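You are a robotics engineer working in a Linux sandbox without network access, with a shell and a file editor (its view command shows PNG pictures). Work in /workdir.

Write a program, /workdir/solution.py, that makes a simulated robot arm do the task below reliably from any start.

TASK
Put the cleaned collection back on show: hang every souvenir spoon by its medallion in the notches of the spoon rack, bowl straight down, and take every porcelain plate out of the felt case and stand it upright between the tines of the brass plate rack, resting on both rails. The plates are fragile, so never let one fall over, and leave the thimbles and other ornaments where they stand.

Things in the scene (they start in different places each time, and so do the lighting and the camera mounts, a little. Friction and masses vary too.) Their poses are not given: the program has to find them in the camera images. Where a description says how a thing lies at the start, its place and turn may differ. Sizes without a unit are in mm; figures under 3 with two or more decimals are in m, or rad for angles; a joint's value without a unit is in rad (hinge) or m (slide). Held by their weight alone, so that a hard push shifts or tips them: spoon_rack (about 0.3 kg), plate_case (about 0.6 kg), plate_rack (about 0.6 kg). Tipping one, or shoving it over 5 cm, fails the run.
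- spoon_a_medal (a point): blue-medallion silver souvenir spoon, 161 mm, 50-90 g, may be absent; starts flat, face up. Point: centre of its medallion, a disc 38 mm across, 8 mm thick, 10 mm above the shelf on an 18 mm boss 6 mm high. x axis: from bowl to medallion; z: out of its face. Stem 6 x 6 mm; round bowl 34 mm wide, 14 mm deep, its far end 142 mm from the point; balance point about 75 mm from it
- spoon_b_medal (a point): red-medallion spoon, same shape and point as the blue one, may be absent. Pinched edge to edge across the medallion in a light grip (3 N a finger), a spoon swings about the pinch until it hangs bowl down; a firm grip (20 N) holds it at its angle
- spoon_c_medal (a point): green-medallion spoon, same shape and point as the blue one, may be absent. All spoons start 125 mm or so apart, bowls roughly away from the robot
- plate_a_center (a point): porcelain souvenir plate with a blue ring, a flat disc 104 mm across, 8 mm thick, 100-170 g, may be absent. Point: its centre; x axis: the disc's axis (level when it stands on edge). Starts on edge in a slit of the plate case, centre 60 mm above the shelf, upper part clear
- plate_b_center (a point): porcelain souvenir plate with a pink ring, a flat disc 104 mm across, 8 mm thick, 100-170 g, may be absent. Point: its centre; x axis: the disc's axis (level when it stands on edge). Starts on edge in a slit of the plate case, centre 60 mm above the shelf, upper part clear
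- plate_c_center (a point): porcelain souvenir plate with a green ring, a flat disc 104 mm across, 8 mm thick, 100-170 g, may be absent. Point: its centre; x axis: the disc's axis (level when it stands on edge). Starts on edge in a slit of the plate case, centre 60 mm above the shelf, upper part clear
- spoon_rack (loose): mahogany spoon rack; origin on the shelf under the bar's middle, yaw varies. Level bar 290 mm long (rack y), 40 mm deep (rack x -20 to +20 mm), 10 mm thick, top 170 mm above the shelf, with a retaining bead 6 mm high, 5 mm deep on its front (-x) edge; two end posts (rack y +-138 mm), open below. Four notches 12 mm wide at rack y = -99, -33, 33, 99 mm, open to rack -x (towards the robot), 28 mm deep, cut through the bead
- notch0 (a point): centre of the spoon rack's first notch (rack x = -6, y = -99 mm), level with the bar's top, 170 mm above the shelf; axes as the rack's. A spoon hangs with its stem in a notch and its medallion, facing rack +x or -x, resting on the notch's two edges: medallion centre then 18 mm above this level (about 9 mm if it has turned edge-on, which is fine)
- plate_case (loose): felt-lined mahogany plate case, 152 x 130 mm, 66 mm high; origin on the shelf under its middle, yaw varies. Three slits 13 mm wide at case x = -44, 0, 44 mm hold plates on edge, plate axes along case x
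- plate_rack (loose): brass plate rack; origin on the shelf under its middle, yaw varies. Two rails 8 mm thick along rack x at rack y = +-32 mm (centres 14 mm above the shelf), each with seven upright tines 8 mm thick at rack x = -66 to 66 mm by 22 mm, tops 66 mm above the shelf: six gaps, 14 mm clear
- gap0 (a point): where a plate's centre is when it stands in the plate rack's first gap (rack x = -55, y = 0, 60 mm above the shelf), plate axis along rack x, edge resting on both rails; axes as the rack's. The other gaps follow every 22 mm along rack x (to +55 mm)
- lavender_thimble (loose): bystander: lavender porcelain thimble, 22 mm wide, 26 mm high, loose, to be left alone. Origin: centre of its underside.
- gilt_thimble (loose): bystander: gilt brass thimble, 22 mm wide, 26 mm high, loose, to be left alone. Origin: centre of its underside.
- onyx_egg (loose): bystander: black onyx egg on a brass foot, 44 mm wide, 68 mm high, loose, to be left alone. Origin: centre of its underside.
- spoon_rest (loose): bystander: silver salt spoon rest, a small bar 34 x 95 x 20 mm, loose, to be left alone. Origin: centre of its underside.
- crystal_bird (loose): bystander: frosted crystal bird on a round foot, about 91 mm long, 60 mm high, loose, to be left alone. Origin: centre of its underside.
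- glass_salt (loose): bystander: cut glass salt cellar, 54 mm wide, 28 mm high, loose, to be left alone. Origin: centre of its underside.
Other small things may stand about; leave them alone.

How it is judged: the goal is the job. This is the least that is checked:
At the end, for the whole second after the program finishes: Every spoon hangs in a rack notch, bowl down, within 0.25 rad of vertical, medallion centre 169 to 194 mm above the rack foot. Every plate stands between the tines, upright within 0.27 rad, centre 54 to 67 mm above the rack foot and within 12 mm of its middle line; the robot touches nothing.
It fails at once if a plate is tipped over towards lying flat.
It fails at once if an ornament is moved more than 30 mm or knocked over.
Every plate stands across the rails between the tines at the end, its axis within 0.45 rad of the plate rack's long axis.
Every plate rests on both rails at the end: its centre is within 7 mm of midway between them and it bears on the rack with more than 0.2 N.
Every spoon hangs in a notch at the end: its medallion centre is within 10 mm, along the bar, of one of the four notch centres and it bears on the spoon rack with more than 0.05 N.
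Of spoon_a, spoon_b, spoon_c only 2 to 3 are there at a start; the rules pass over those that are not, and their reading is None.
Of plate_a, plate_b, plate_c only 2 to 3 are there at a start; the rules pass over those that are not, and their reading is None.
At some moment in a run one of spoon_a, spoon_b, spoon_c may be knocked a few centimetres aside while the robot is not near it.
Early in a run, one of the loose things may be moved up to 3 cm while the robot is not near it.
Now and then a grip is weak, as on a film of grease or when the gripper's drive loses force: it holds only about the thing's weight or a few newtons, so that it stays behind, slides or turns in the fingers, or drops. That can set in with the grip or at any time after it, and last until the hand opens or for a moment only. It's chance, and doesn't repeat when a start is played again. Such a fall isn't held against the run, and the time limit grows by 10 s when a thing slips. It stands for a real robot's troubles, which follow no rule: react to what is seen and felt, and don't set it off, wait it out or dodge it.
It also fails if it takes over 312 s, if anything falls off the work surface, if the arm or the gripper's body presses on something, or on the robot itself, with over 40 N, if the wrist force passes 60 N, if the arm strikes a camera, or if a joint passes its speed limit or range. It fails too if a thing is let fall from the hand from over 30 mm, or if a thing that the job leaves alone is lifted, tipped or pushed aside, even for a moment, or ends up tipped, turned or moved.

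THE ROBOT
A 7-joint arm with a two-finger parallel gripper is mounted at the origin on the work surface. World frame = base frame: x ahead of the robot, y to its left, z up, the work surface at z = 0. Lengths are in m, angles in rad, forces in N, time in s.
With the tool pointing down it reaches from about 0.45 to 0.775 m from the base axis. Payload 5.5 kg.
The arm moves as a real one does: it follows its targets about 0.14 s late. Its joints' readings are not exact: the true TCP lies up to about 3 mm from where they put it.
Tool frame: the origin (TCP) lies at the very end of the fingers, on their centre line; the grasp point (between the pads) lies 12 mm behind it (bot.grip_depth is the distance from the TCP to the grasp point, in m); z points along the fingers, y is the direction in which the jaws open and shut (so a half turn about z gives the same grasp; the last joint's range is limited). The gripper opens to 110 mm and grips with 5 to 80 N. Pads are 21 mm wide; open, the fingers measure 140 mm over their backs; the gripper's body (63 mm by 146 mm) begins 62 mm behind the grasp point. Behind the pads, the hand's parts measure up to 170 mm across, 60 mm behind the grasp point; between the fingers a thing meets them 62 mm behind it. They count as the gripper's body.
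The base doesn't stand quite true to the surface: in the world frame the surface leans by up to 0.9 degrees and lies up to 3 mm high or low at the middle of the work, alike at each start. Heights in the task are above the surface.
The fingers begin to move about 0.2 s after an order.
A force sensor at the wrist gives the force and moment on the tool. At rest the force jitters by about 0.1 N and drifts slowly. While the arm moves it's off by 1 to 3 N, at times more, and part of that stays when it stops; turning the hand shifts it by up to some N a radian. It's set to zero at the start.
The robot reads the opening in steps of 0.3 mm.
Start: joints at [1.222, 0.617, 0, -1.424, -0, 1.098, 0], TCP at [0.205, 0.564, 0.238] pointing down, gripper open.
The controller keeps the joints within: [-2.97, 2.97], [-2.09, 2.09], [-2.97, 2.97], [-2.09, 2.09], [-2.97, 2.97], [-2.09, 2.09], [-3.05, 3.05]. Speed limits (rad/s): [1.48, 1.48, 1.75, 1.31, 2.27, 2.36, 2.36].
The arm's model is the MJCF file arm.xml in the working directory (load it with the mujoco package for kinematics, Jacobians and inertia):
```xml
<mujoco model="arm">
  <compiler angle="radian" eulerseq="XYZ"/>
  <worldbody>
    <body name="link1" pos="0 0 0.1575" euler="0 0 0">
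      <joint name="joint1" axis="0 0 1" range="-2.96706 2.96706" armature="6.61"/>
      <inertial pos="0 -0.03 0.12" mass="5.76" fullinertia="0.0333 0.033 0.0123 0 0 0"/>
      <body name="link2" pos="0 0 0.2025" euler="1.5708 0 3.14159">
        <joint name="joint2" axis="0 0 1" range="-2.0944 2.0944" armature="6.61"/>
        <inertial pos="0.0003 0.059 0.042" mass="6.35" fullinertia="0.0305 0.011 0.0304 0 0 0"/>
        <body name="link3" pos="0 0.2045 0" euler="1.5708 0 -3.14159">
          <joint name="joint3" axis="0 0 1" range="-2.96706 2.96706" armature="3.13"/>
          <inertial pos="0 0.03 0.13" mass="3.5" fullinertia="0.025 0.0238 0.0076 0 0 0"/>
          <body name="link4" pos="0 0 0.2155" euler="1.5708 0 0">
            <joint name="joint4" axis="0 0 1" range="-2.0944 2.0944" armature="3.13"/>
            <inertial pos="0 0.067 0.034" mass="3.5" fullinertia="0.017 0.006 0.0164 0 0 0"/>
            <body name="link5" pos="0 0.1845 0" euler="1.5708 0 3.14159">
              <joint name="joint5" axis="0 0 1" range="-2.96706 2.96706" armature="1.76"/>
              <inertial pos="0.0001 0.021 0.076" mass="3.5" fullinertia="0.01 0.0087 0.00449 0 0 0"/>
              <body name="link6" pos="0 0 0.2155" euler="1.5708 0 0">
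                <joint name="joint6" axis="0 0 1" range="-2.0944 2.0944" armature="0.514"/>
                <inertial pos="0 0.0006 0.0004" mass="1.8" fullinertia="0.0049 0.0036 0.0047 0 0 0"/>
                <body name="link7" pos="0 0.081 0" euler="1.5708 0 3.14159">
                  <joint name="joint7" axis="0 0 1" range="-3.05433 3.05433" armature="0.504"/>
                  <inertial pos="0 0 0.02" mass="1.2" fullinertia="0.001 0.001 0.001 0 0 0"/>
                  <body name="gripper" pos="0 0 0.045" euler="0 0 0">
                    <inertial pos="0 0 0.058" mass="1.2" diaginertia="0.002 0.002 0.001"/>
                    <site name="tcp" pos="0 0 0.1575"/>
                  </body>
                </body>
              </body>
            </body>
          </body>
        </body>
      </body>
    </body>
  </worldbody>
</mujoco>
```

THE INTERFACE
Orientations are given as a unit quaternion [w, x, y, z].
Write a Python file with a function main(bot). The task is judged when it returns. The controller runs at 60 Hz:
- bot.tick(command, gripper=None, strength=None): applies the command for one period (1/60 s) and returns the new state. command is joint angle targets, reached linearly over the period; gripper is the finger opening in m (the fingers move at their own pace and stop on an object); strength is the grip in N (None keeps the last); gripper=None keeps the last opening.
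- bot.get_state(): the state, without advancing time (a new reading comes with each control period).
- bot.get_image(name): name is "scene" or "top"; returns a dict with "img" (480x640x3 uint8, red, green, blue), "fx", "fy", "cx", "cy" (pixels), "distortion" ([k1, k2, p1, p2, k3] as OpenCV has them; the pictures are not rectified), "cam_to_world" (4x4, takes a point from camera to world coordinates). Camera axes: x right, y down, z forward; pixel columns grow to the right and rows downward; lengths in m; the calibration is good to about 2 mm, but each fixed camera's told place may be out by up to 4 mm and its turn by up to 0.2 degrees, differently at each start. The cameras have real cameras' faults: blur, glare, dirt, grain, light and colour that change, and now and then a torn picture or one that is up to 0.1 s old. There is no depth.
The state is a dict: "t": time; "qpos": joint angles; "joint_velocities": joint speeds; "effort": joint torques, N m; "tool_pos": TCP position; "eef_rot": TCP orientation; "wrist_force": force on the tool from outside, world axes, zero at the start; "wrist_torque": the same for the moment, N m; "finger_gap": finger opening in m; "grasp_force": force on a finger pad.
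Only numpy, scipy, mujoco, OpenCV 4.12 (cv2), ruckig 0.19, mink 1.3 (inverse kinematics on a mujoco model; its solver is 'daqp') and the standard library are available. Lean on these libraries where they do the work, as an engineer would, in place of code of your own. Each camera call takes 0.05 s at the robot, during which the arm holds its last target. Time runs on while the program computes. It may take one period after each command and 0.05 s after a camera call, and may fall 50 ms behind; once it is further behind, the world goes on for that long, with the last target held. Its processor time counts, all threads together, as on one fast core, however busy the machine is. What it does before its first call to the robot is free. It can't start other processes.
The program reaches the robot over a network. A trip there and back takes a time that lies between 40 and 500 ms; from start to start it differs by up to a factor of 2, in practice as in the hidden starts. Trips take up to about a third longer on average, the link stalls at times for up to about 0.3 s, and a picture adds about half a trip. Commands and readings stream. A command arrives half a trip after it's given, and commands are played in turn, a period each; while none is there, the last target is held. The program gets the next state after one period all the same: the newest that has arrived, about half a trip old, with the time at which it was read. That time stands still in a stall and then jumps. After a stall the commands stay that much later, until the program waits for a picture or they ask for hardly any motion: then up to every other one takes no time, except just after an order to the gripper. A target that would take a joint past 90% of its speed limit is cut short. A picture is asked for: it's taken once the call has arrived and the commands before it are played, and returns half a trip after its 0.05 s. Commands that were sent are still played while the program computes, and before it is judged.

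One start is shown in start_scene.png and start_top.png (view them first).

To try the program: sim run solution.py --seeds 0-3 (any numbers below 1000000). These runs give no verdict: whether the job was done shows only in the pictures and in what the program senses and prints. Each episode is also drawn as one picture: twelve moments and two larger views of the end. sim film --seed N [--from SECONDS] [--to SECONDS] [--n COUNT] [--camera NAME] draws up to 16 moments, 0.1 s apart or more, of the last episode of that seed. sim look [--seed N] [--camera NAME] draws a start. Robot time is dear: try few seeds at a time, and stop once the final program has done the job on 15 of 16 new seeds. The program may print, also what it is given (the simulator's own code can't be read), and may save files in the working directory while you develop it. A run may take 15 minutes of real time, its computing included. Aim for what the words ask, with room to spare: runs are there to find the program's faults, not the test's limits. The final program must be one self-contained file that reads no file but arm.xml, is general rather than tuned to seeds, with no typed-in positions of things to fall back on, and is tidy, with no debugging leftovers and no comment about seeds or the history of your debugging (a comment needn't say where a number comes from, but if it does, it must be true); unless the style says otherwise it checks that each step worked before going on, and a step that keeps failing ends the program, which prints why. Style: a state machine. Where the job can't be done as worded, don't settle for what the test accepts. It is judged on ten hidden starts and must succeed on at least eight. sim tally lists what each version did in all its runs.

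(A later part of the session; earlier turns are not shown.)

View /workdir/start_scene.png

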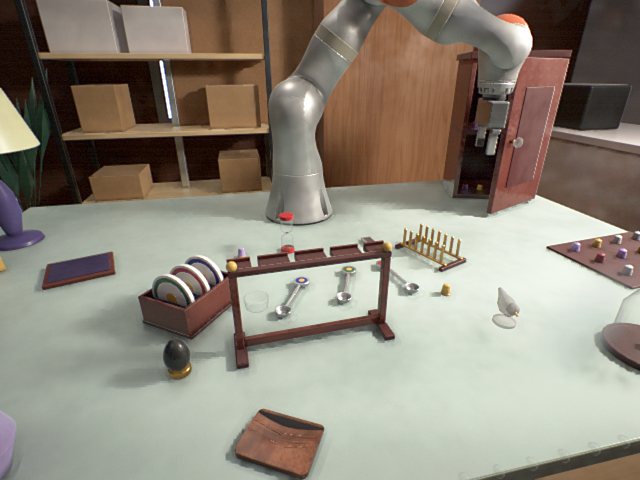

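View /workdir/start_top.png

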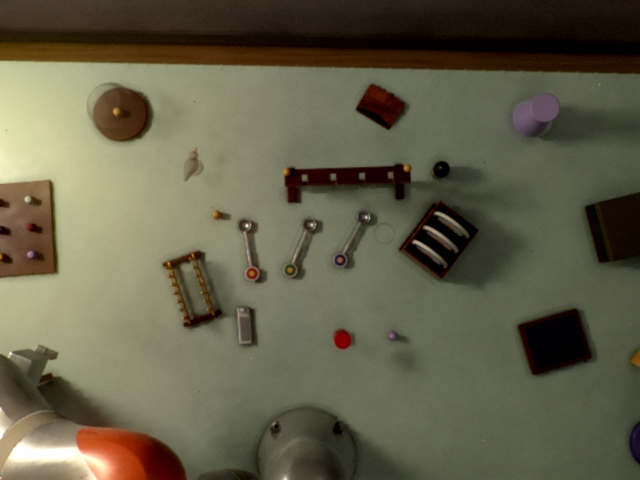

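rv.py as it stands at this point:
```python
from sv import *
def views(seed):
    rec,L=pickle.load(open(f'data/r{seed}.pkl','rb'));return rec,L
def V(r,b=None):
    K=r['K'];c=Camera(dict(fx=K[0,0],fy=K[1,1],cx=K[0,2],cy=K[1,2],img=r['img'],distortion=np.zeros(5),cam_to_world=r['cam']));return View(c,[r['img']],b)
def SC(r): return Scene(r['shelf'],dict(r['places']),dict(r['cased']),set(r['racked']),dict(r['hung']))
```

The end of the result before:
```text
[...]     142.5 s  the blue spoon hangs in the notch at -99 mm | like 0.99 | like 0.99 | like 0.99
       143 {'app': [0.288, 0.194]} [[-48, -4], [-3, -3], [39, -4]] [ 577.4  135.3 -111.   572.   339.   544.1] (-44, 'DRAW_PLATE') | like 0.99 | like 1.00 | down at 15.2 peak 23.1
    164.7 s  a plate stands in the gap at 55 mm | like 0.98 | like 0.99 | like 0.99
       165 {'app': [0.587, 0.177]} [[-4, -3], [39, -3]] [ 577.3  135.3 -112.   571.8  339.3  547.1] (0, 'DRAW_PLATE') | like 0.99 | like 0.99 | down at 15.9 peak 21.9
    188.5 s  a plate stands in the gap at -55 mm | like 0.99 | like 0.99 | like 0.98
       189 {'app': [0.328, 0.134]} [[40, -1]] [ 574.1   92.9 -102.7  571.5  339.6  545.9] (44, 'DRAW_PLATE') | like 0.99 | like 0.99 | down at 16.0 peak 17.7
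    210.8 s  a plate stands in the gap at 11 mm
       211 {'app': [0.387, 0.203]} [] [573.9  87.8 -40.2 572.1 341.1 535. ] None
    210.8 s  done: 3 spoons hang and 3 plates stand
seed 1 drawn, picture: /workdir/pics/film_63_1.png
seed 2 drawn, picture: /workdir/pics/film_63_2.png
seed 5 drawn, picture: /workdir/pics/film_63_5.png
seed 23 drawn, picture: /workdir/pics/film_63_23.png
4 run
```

```bash
cd /workdir; sim film --seed 1 --from 33 --to 49 --n 16; sim film --seed 23 --from 176 --to 189 --n 12; python - <<'E'
from rv import *
rec,L=views(5);R=[r for r in rec if r['n']=='scene'];v0=V(R[0])
for r in R[:14]: print(r['t'],r['st'],cv2.phaseCorrelate(v0.colour[20:200,20:240,0].copy(),V(r,v0).colour[20:200,20:240,0].copy()))
o=[]
for r in [r for r in rec if r['st']=='survey'][:2]:
    o.append(overlay(SC(rec[-1]),V(r))[300:820,150:1100])
ims=[]
for r in R[1:7]+[r for r in R if r['st']=='enter_notch'][:2]:
    u,v=V(r).camera.project(r['hand'][:3,3]).astype(int);ims.append(cv2.resize(r['img'][v-45:v+45,u-40:u+39,::-1],None,fx=3,fy=3,interpolation=cv2.INTER_CUBIC))
cv2.imwrite('pics/b.png',np.vstack([np.hstack(o)[:,:1896],np.hstack(ims)]))
E
ls -t pics | head -3
```

View /workdir/pics/b.png

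```text
picture: /workdir/pics/part_0_1.png
picture: /workdir/pics/part_1_23.png
0.525 calibrate ((0.49999999999613465, 1.8204104890173767e-11), 1.0000915025348465)
5.4167 calibrate ((0.5218968045952579, 0.04521085990643314), 0.9428573691285687)
9.4417 calibrate ((0.43182601019623235, 0.03301264276392146), 0.9058327369218991)
12.2083 calibrate ((0.46966946590968917, -0.0020285283587782033), 0.9090327250162761)
15.375 calibrate ((0.407451407106322, -0.027241417655545774), 0.4183513657369731)
17.3333 calibrate ((0.44052789579376395, -0.03645708466153508), 0.5723551475619092)
19.8917 calibrate ((0.4990711730859232, -0.02043228214121484), 0.9363927972110702)
25.0583 survey ((0.5057075555204449, -0.012755138110208009), 0.9671146793130003)
31.2583 grasp ((0.505776852682601, 0.02974667534016362), 0.8923211383584105)
41.575 plumb_spoon ((0.4386001441533409, 0.014295069776736113), 0.8111382679880401)
44.5333 plumb_spoon ((0.4955939535664271, 0.05865393744322489), 0.8221100207670236)
48.1333 plumb_spoon ((0.4792295086716507, -0.0030107393109801706), 0.8161637758796598)
52.25 enter_notch ((0.4928171160812269, -0.009141250040613613), 0.8624126310113036)
54.25 enter_notch ((0.4869980999756649, 0.015587557688846232), 0.9229055763527199)
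b.png
part_1_23.png
part_0_1.png
```

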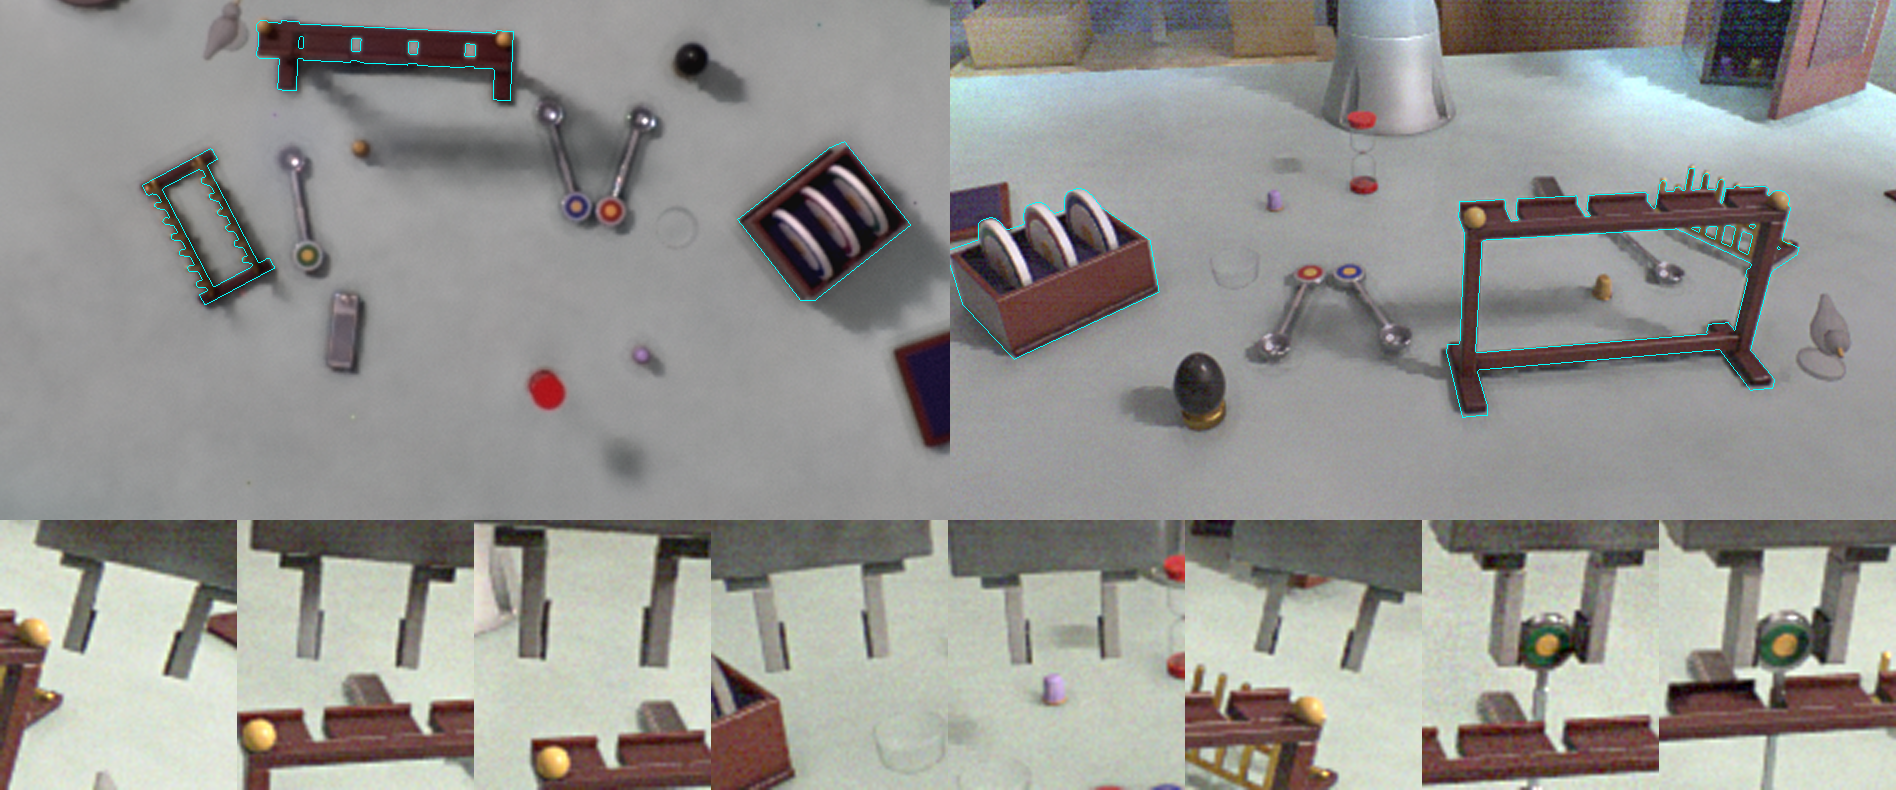

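View /workdir/pics/part_0_1.png

View /workdir/pics/part_1_23.png

```bash
cd /workdir; export OMP_NUM_THREADS=1 OPENBLAS_NUM_THREADS=1; cat > rc.py <<'E'
from rv import *
np.set_printoptions(precision=1)
def go(seed):
    rec,L=views(seed);R=[r for r in rec if r['st']=='calibrate'];vs=[V(r) for r in R[:2]];sc=Scene();k=Kinematics();H=[]
    for n in FIXTURES: sc.find_fixture(n,vs[:1])
    sc.find_cased_plates(vs[:1])
    for r in R[2:]:
        g=Sighting(View(vs[1].camera,[r['img']],vs[1]),fingers_model(r['gap']),r['hand'],placed(KNUCKLES,r['hand']));H.append((k.inverse(r['hand']),g))
    cams=[v.camera for v in vs];adjust(cams,k,H,[])
    print(seed,'hands',[(round(float(g.quality),2),g.misfit(k.forward(q))[:3].round(1).tolist()) for q,g in H])
    for i in range(3):
        th=[(sc.places[n],[g for g in(Sighting(v,sc.model(n),sc.frame(n),sc.occluders(n)) for v in vs) if g.quality>.35]) for n in FIXTURES]
        sc.shelf,p=adjust(cams,k,H,th);sc.places=dict(zip(FIXTURES,p));print(' shelf',sc.shelf[2,:2]*1e3,on_shelf(sc.shelf,.55,0)[2,3:]*1e3)
        if i==1:
          for n,(_,gs) in zip(FIXTURES,th): print('   ',n,*[f'{cams.index(g.camera)} q{g.quality:.2f} {g.misfit(sc.frame(n))}' for g in gs])
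for s in sys.argv[1:]: go(int(s))
E
python rc.py 2 4 5 23; python - <<'E'
from rv import *
rec,L=views(23);np.set_printoptions(precision=1)
print(L[(L[:,0]>175)&(L[:,0]<187)][::15]*[1,1e3,1e3,1e3,1,1,1,1e3,1])
E
```

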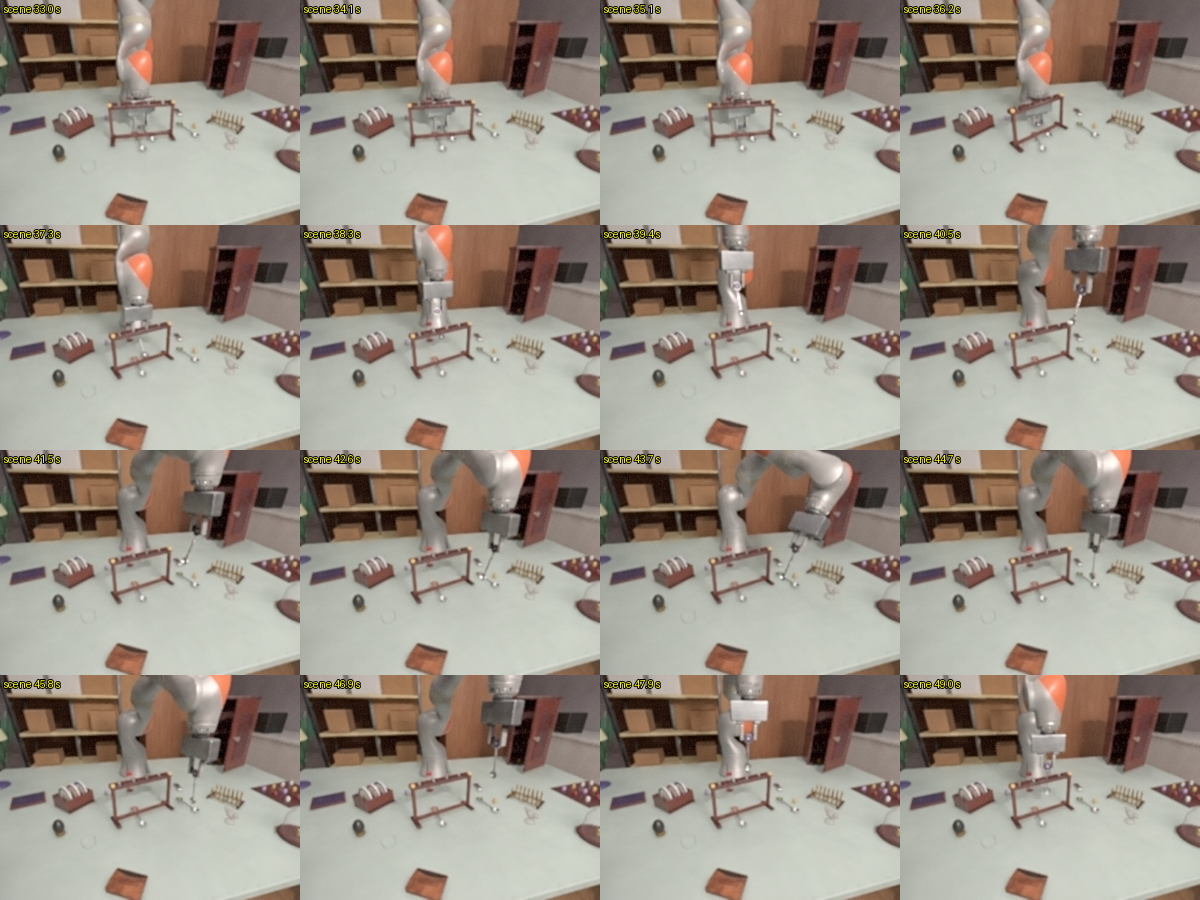

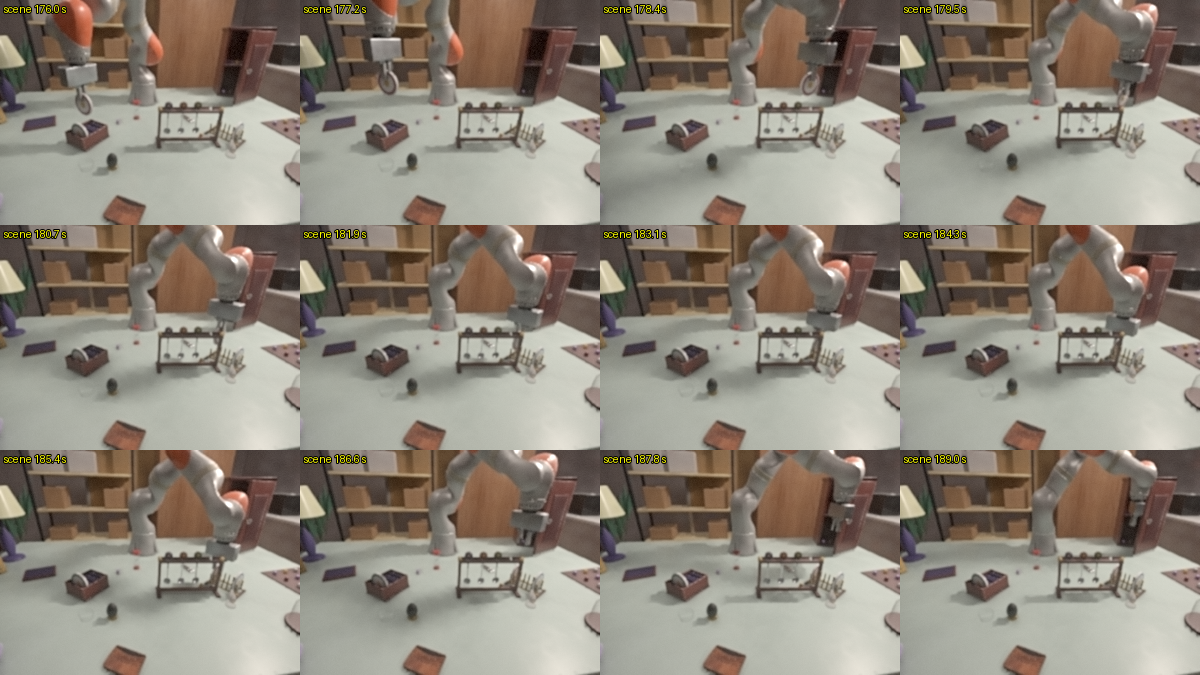

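```text
2 hands [(0.92, [-0.1, 0.2, -0.2]), (0.95, [-0.3, 0.5, 0.6]), (0.94, [-0.5, 0.0, -1.0]), (0.92, [0.3, -0.0, -0.5]), (0.96, [-0.6, -0.0, 0.0]), (0.9, [-0.3, -0.6, 0.7])]
 shelf [-1.3  5.9] [1.]
 shelf [-1.6  6.8] [0.6]
    spoon rack 0 q0.84 [-0.2 -0.1  0.9  0.8  0.1  2.5] 1 q0.77 [-0.1 -0.2  5.  -1.   3.1  1.3]
    plate rack 0 q0.51 [-0.2  0.1 -0.2 -0.1 -2.3 -0.7] 1 q0.82 [ 0.7  0.3 -0.6 -0.1  0.6 -0. ]
    case 0 q0.82 [ 0.  -0.7 -0.3 -1.   0.3 -0.7] 1 q0.81 [ 0.4 -1.2  0.3  1.2 -0.3 -2.8]
 shelf [-2.1  7. ] [0.3]
4 hands [(0.91, [-0.6, 0.1, 0.2]), (0.93, [-0.8, 0.1, -0.6]), (0.96, [-0.4, -0.4, 0.4]), (0.95, [-0.0, 0.2, -0.3]), (0.96, [-0.3, 0.5, -0.1]), (0.9, [-0.5, -0.6, 0.9])]
 shelf [-2.5  5.8] [1.]
 shelf [-3.8  6.2] [0.8]
    spoon rack 0 q0.84 [-0.   0.5  1.1  0.6  0.6  1.3] 1 q0.74 [ 0.  -0.4  4.7 -0.8  4.5  0.8]
    plate rack 0 q0.55 [-0.2  0.3 -0.   0.6 -2.6 -0.4] 1 q0.84 [ 0.7  0.6 -1.1 -0.9 -0.3  0.1]
    case 0 q0.81 [-0.  -0.5  0.1 -0.7  0.2 -0.6] 1 q0.81 [ 1.6 -0.3  0.4  0.8  0.3 -4.4]
 shelf [-3.6  6.1] [1.]
5 hands [(0.91, [-0.1, -0.1, 0.4]), (0.9, [-0.5, 0.2, -0.1]), (0.92, [0.2, -0.3, -0.3]), (0.85, [0.4, -0.1, 0.1]), (0.84, [0.2, 0.5, 0.4]), (0.88, [-0.4, -0.2, -0.2])]
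 shelf [1.7 1.4] [0.1]
 shelf [1.6 1.7] [-0.1]
    spoon rack 0 q0.68 [-0.3  0.2  0.8  1.5 -0.7  0.7] 1 q0.67 [ 0.3 -0.   0.5 -1.8  2.   0.8]
    plate rack 0 q0.62 [ 0.2 -0.3  0.3 -0.2 -1.5  0.1]
    case 0 q0.84 [-0.6 -0.1  0.7 -0.6 -0.6 -0.2] 1 q0.74 [ 1.3 -0.7  0.6  0.9 -0.9 -4.4]
 shelf [1.9 2.2] [-0.4]
23 hands [(0.93, [-0.1, -0.4, -0.3]), (0.95, [-0.0, 0.3, 0.2]), (0.95, [-0.4, 0.4, 0.4]), (0.96, [-0.2, 0.1, -0.1]), (0.93, [-0.3, -0.5, -0.4]), (0.96, [-0.3, 0.0, 0.2])]
 shelf [0.8 5.7] [0.9]
 shelf [-0.2  6.1] [0.8]
    spoon rack 0 q0.69 [ 0.7 -0.   2.2  0.9 -0.3  1.3] 1 q0.62 [-0.5 -1.1  6.1 -1.5  2.9  0.3]
    plate rack 0 q0.58 [-0.1  0.2 -0.4  0.  -1.4 -0.4] 1 q0.78 [ 0.9  0.7 -0.4 -0.2  0.3  0.8]
    case 0 q0.72 [-0.7  1.  -0.4 -0.8  0.   1.2] 1 q0.79 [ 1.4 -0.6  0.3  0.8 -0.6 -2.6]
 shelf [0.4 6.3] [0.7]
[[ 175.   501.2 -331.   123.8   -0.2   -0.6   -2.5    8.1   12. ]
 [ 175.3  501.3 -331.   153.2    0.2   -1.3   -2.     8.1   12. ]
 [ 175.5  501.2 -331.   182.1   -0.1   -1.1   -1.9    8.1   12. ]
 [ 175.8  501.3 -331.   199.9    0.    -0.9   -1.2    8.1   12. ]
 [ 176.   501.1 -330.9  201.7    0.4   -0.7   -2.5    8.1   12. ]
 [ 176.3  501.1 -330.9  228.2    1.5   -1.6   -3.1    8.1   12. ]
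 [ 176.5  501.5 -331.2  279.     0.1   -1.1    0.6    8.1   12. ]
 [ 176.8  501.3 -331.1  300.3    0.1   -0.7   -1.5    8.1   12. ]
 [ 177.   502.6 -328.9  301.2   -1.    -3.    -1.9    8.1   12. ]
 [ 177.3  529.5 -285.1  301.3   -1.2   -4.    -1.3    8.1   12. ]
 [ 177.5  570.2 -195.1  301.3   -0.7   -3.9   -2.7    8.1   12. ]
 [ 177.8  597.   -92.4  301.3    0.9   -1.8   -1.4    8.1   12. ]
 [ 178.   605.2   17.3  301.3    1.9   -0.3   -0.9    8.1   12. ]
 [ 178.3  590.9  139.   301.3   -1.3    0.9   -1.5    8.1   12. ]
 [ 178.5  553.9  252.1  301.3   -2.3    4.3   -1.2    8.1   12. ]
 [ 178.8  527.4  305.2  301.3   -2.2    4.1   -1.4    8.1   12. ]
 [ 179.   524.2  310.8  301.1   -2.     1.9   -1.3    8.1   12. ]
 [ 179.3  524.4  311.1  280.7   -2.     1.5    0.7    8.1   12. ]
 [ 179.5  524.4  311.1  219.6   -1.4    2.1   -2.5    8.1   12. ]
 [ 179.8  524.   310.9  172.5   -1.8    2.1   -4.1    8.1   12. ]
 [ 180.2  524.   310.9  165.2   -1.5    1.9   -1.9    8.1   12. ]
 [ 180.5  524.   310.9  164.9   -1.7    1.9   -1.2    8.1   12. ]
 [ 180.7  524.1  310.8  155.1   -1.7    1.7   -1.9    8.1   12. ]
 [ 181.   524.   310.6  140.8   -1.4    1.2   -2.5    8.1   12. ]
 [ 181.2  524.   310.5  135.4   -1.4    2.3   -1.8    8.1   12. ]
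 [ 181.5  524.   310.6  134.6   -1.5    2.    -1.5    8.1   12. ]
 [ 181.7  524.   310.6  130.2   -1.8    1.7   -1.9    8.1   12. ]
 [ 182.   524.   310.6  125.2   -2.     1.6   -1.6    8.1   12. ]
 [ 182.2  524.   310.7  120.2   -1.7    1.6   -2.     8.1   12. ]
 [ 182.5  524.   310.6  118.2   -1.6    1.7   -1.7    8.1   12. ]
 [ 182.6  524.   310.7  117.3   -1.6    1.9   -1.     8.1   12. ]
 [ 183.   524.   310.7  110.1   -1.4    1.8   -0.9    8.1   12. ]
 [ 183.2  524.   310.8  102.1   -1.6    1.7   -1.6    8.1   12. ]
 [ 183.5  524.   310.8   91.5   -1.2    1.8   -2.     8.1   12. ]
 [ 183.7  523.9  310.8   84.9   -1.4    1.9   -2.1    8.1   12. ]
 [ 184.   524.   310.8   84.1   -1.7    1.9   -1.5    8.1   12. ]
 [ 184.2  524.   310.9   82.9   -1.5    1.9   -1.7    8.1   12. ]
 [ 184.5  524.   310.9   81.5   -1.3    1.7   -1.     8.1   12. ]
 [ 184.7  524.4  311.    80.7   -3.    -0.5   17.5    8.1   12. ]
 [ 185.   524.   310.8   82.    -1.8    2.2   -2.     8.1   12. ]
 [ 185.2  524.   310.8   82.1   -1.6    1.9   -0.5   12.7    0. ]
 [ 185.5  524.1  310.8   82.2   -1.7    1.9   -0.5   23.9    0. ]
 [ 185.7  524.1  310.9   82.2   -1.6    1.9   -0.7   23.9    0. ]
 [ 186.   523.9  310.8   91.8   -1.7    1.8   -2.9   23.9    0. ]
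 [ 186.2  524.2  310.9  134.7   -1.6    2.2    0.1   23.9    0. ]
 [ 186.5  524.4  311.1  194.5   -2.2    1.6   -0.2   23.9    0. ]
 [ 186.7  524.3  311.1  234.1   -1.6    2.1    0.8   23.9    0. ]
 [ 187.   524.1  311.   239.4   -1.5    1.6   -0.6   23.9    0. ]]
```

```bash
cd /workdir; export OMP_NUM_THREADS=1 OPENBLAS_NUM_THREADS=1; f=$(sim film --seed 1 --from 34.6 --to 36.8 --n 12 | cut -d' ' -f2); python - $f <<'E'
from rv import *
im=cv2.imread(sys.argv[1]);print(im.shape)
t=[cv2.resize(im[r*225+70:r*225+165,c*300+95:c*300+195],None,fx=4.5,fy=4,interpolation=cv2.INTER_CUBIC) for r in range(3) for c in range(4)]
rec,L=views(23);o=[overlay(SC(r2),V(r))[300:760,150:1050] for r,r2 in [(r,[x for x in rec if x['st']=='choose'][-1]) for r in [r for r in rec if r['st']=='survey'][-4:-2]]]
cv2.imwrite('pics/b.png',np.vstack([np.hstack(t[i:i+4]) for i in(0,4,8)]+[np.hstack(o)]))
E
```

View /workdir/pics/b.png

```text
(675, 1200, 3)
```

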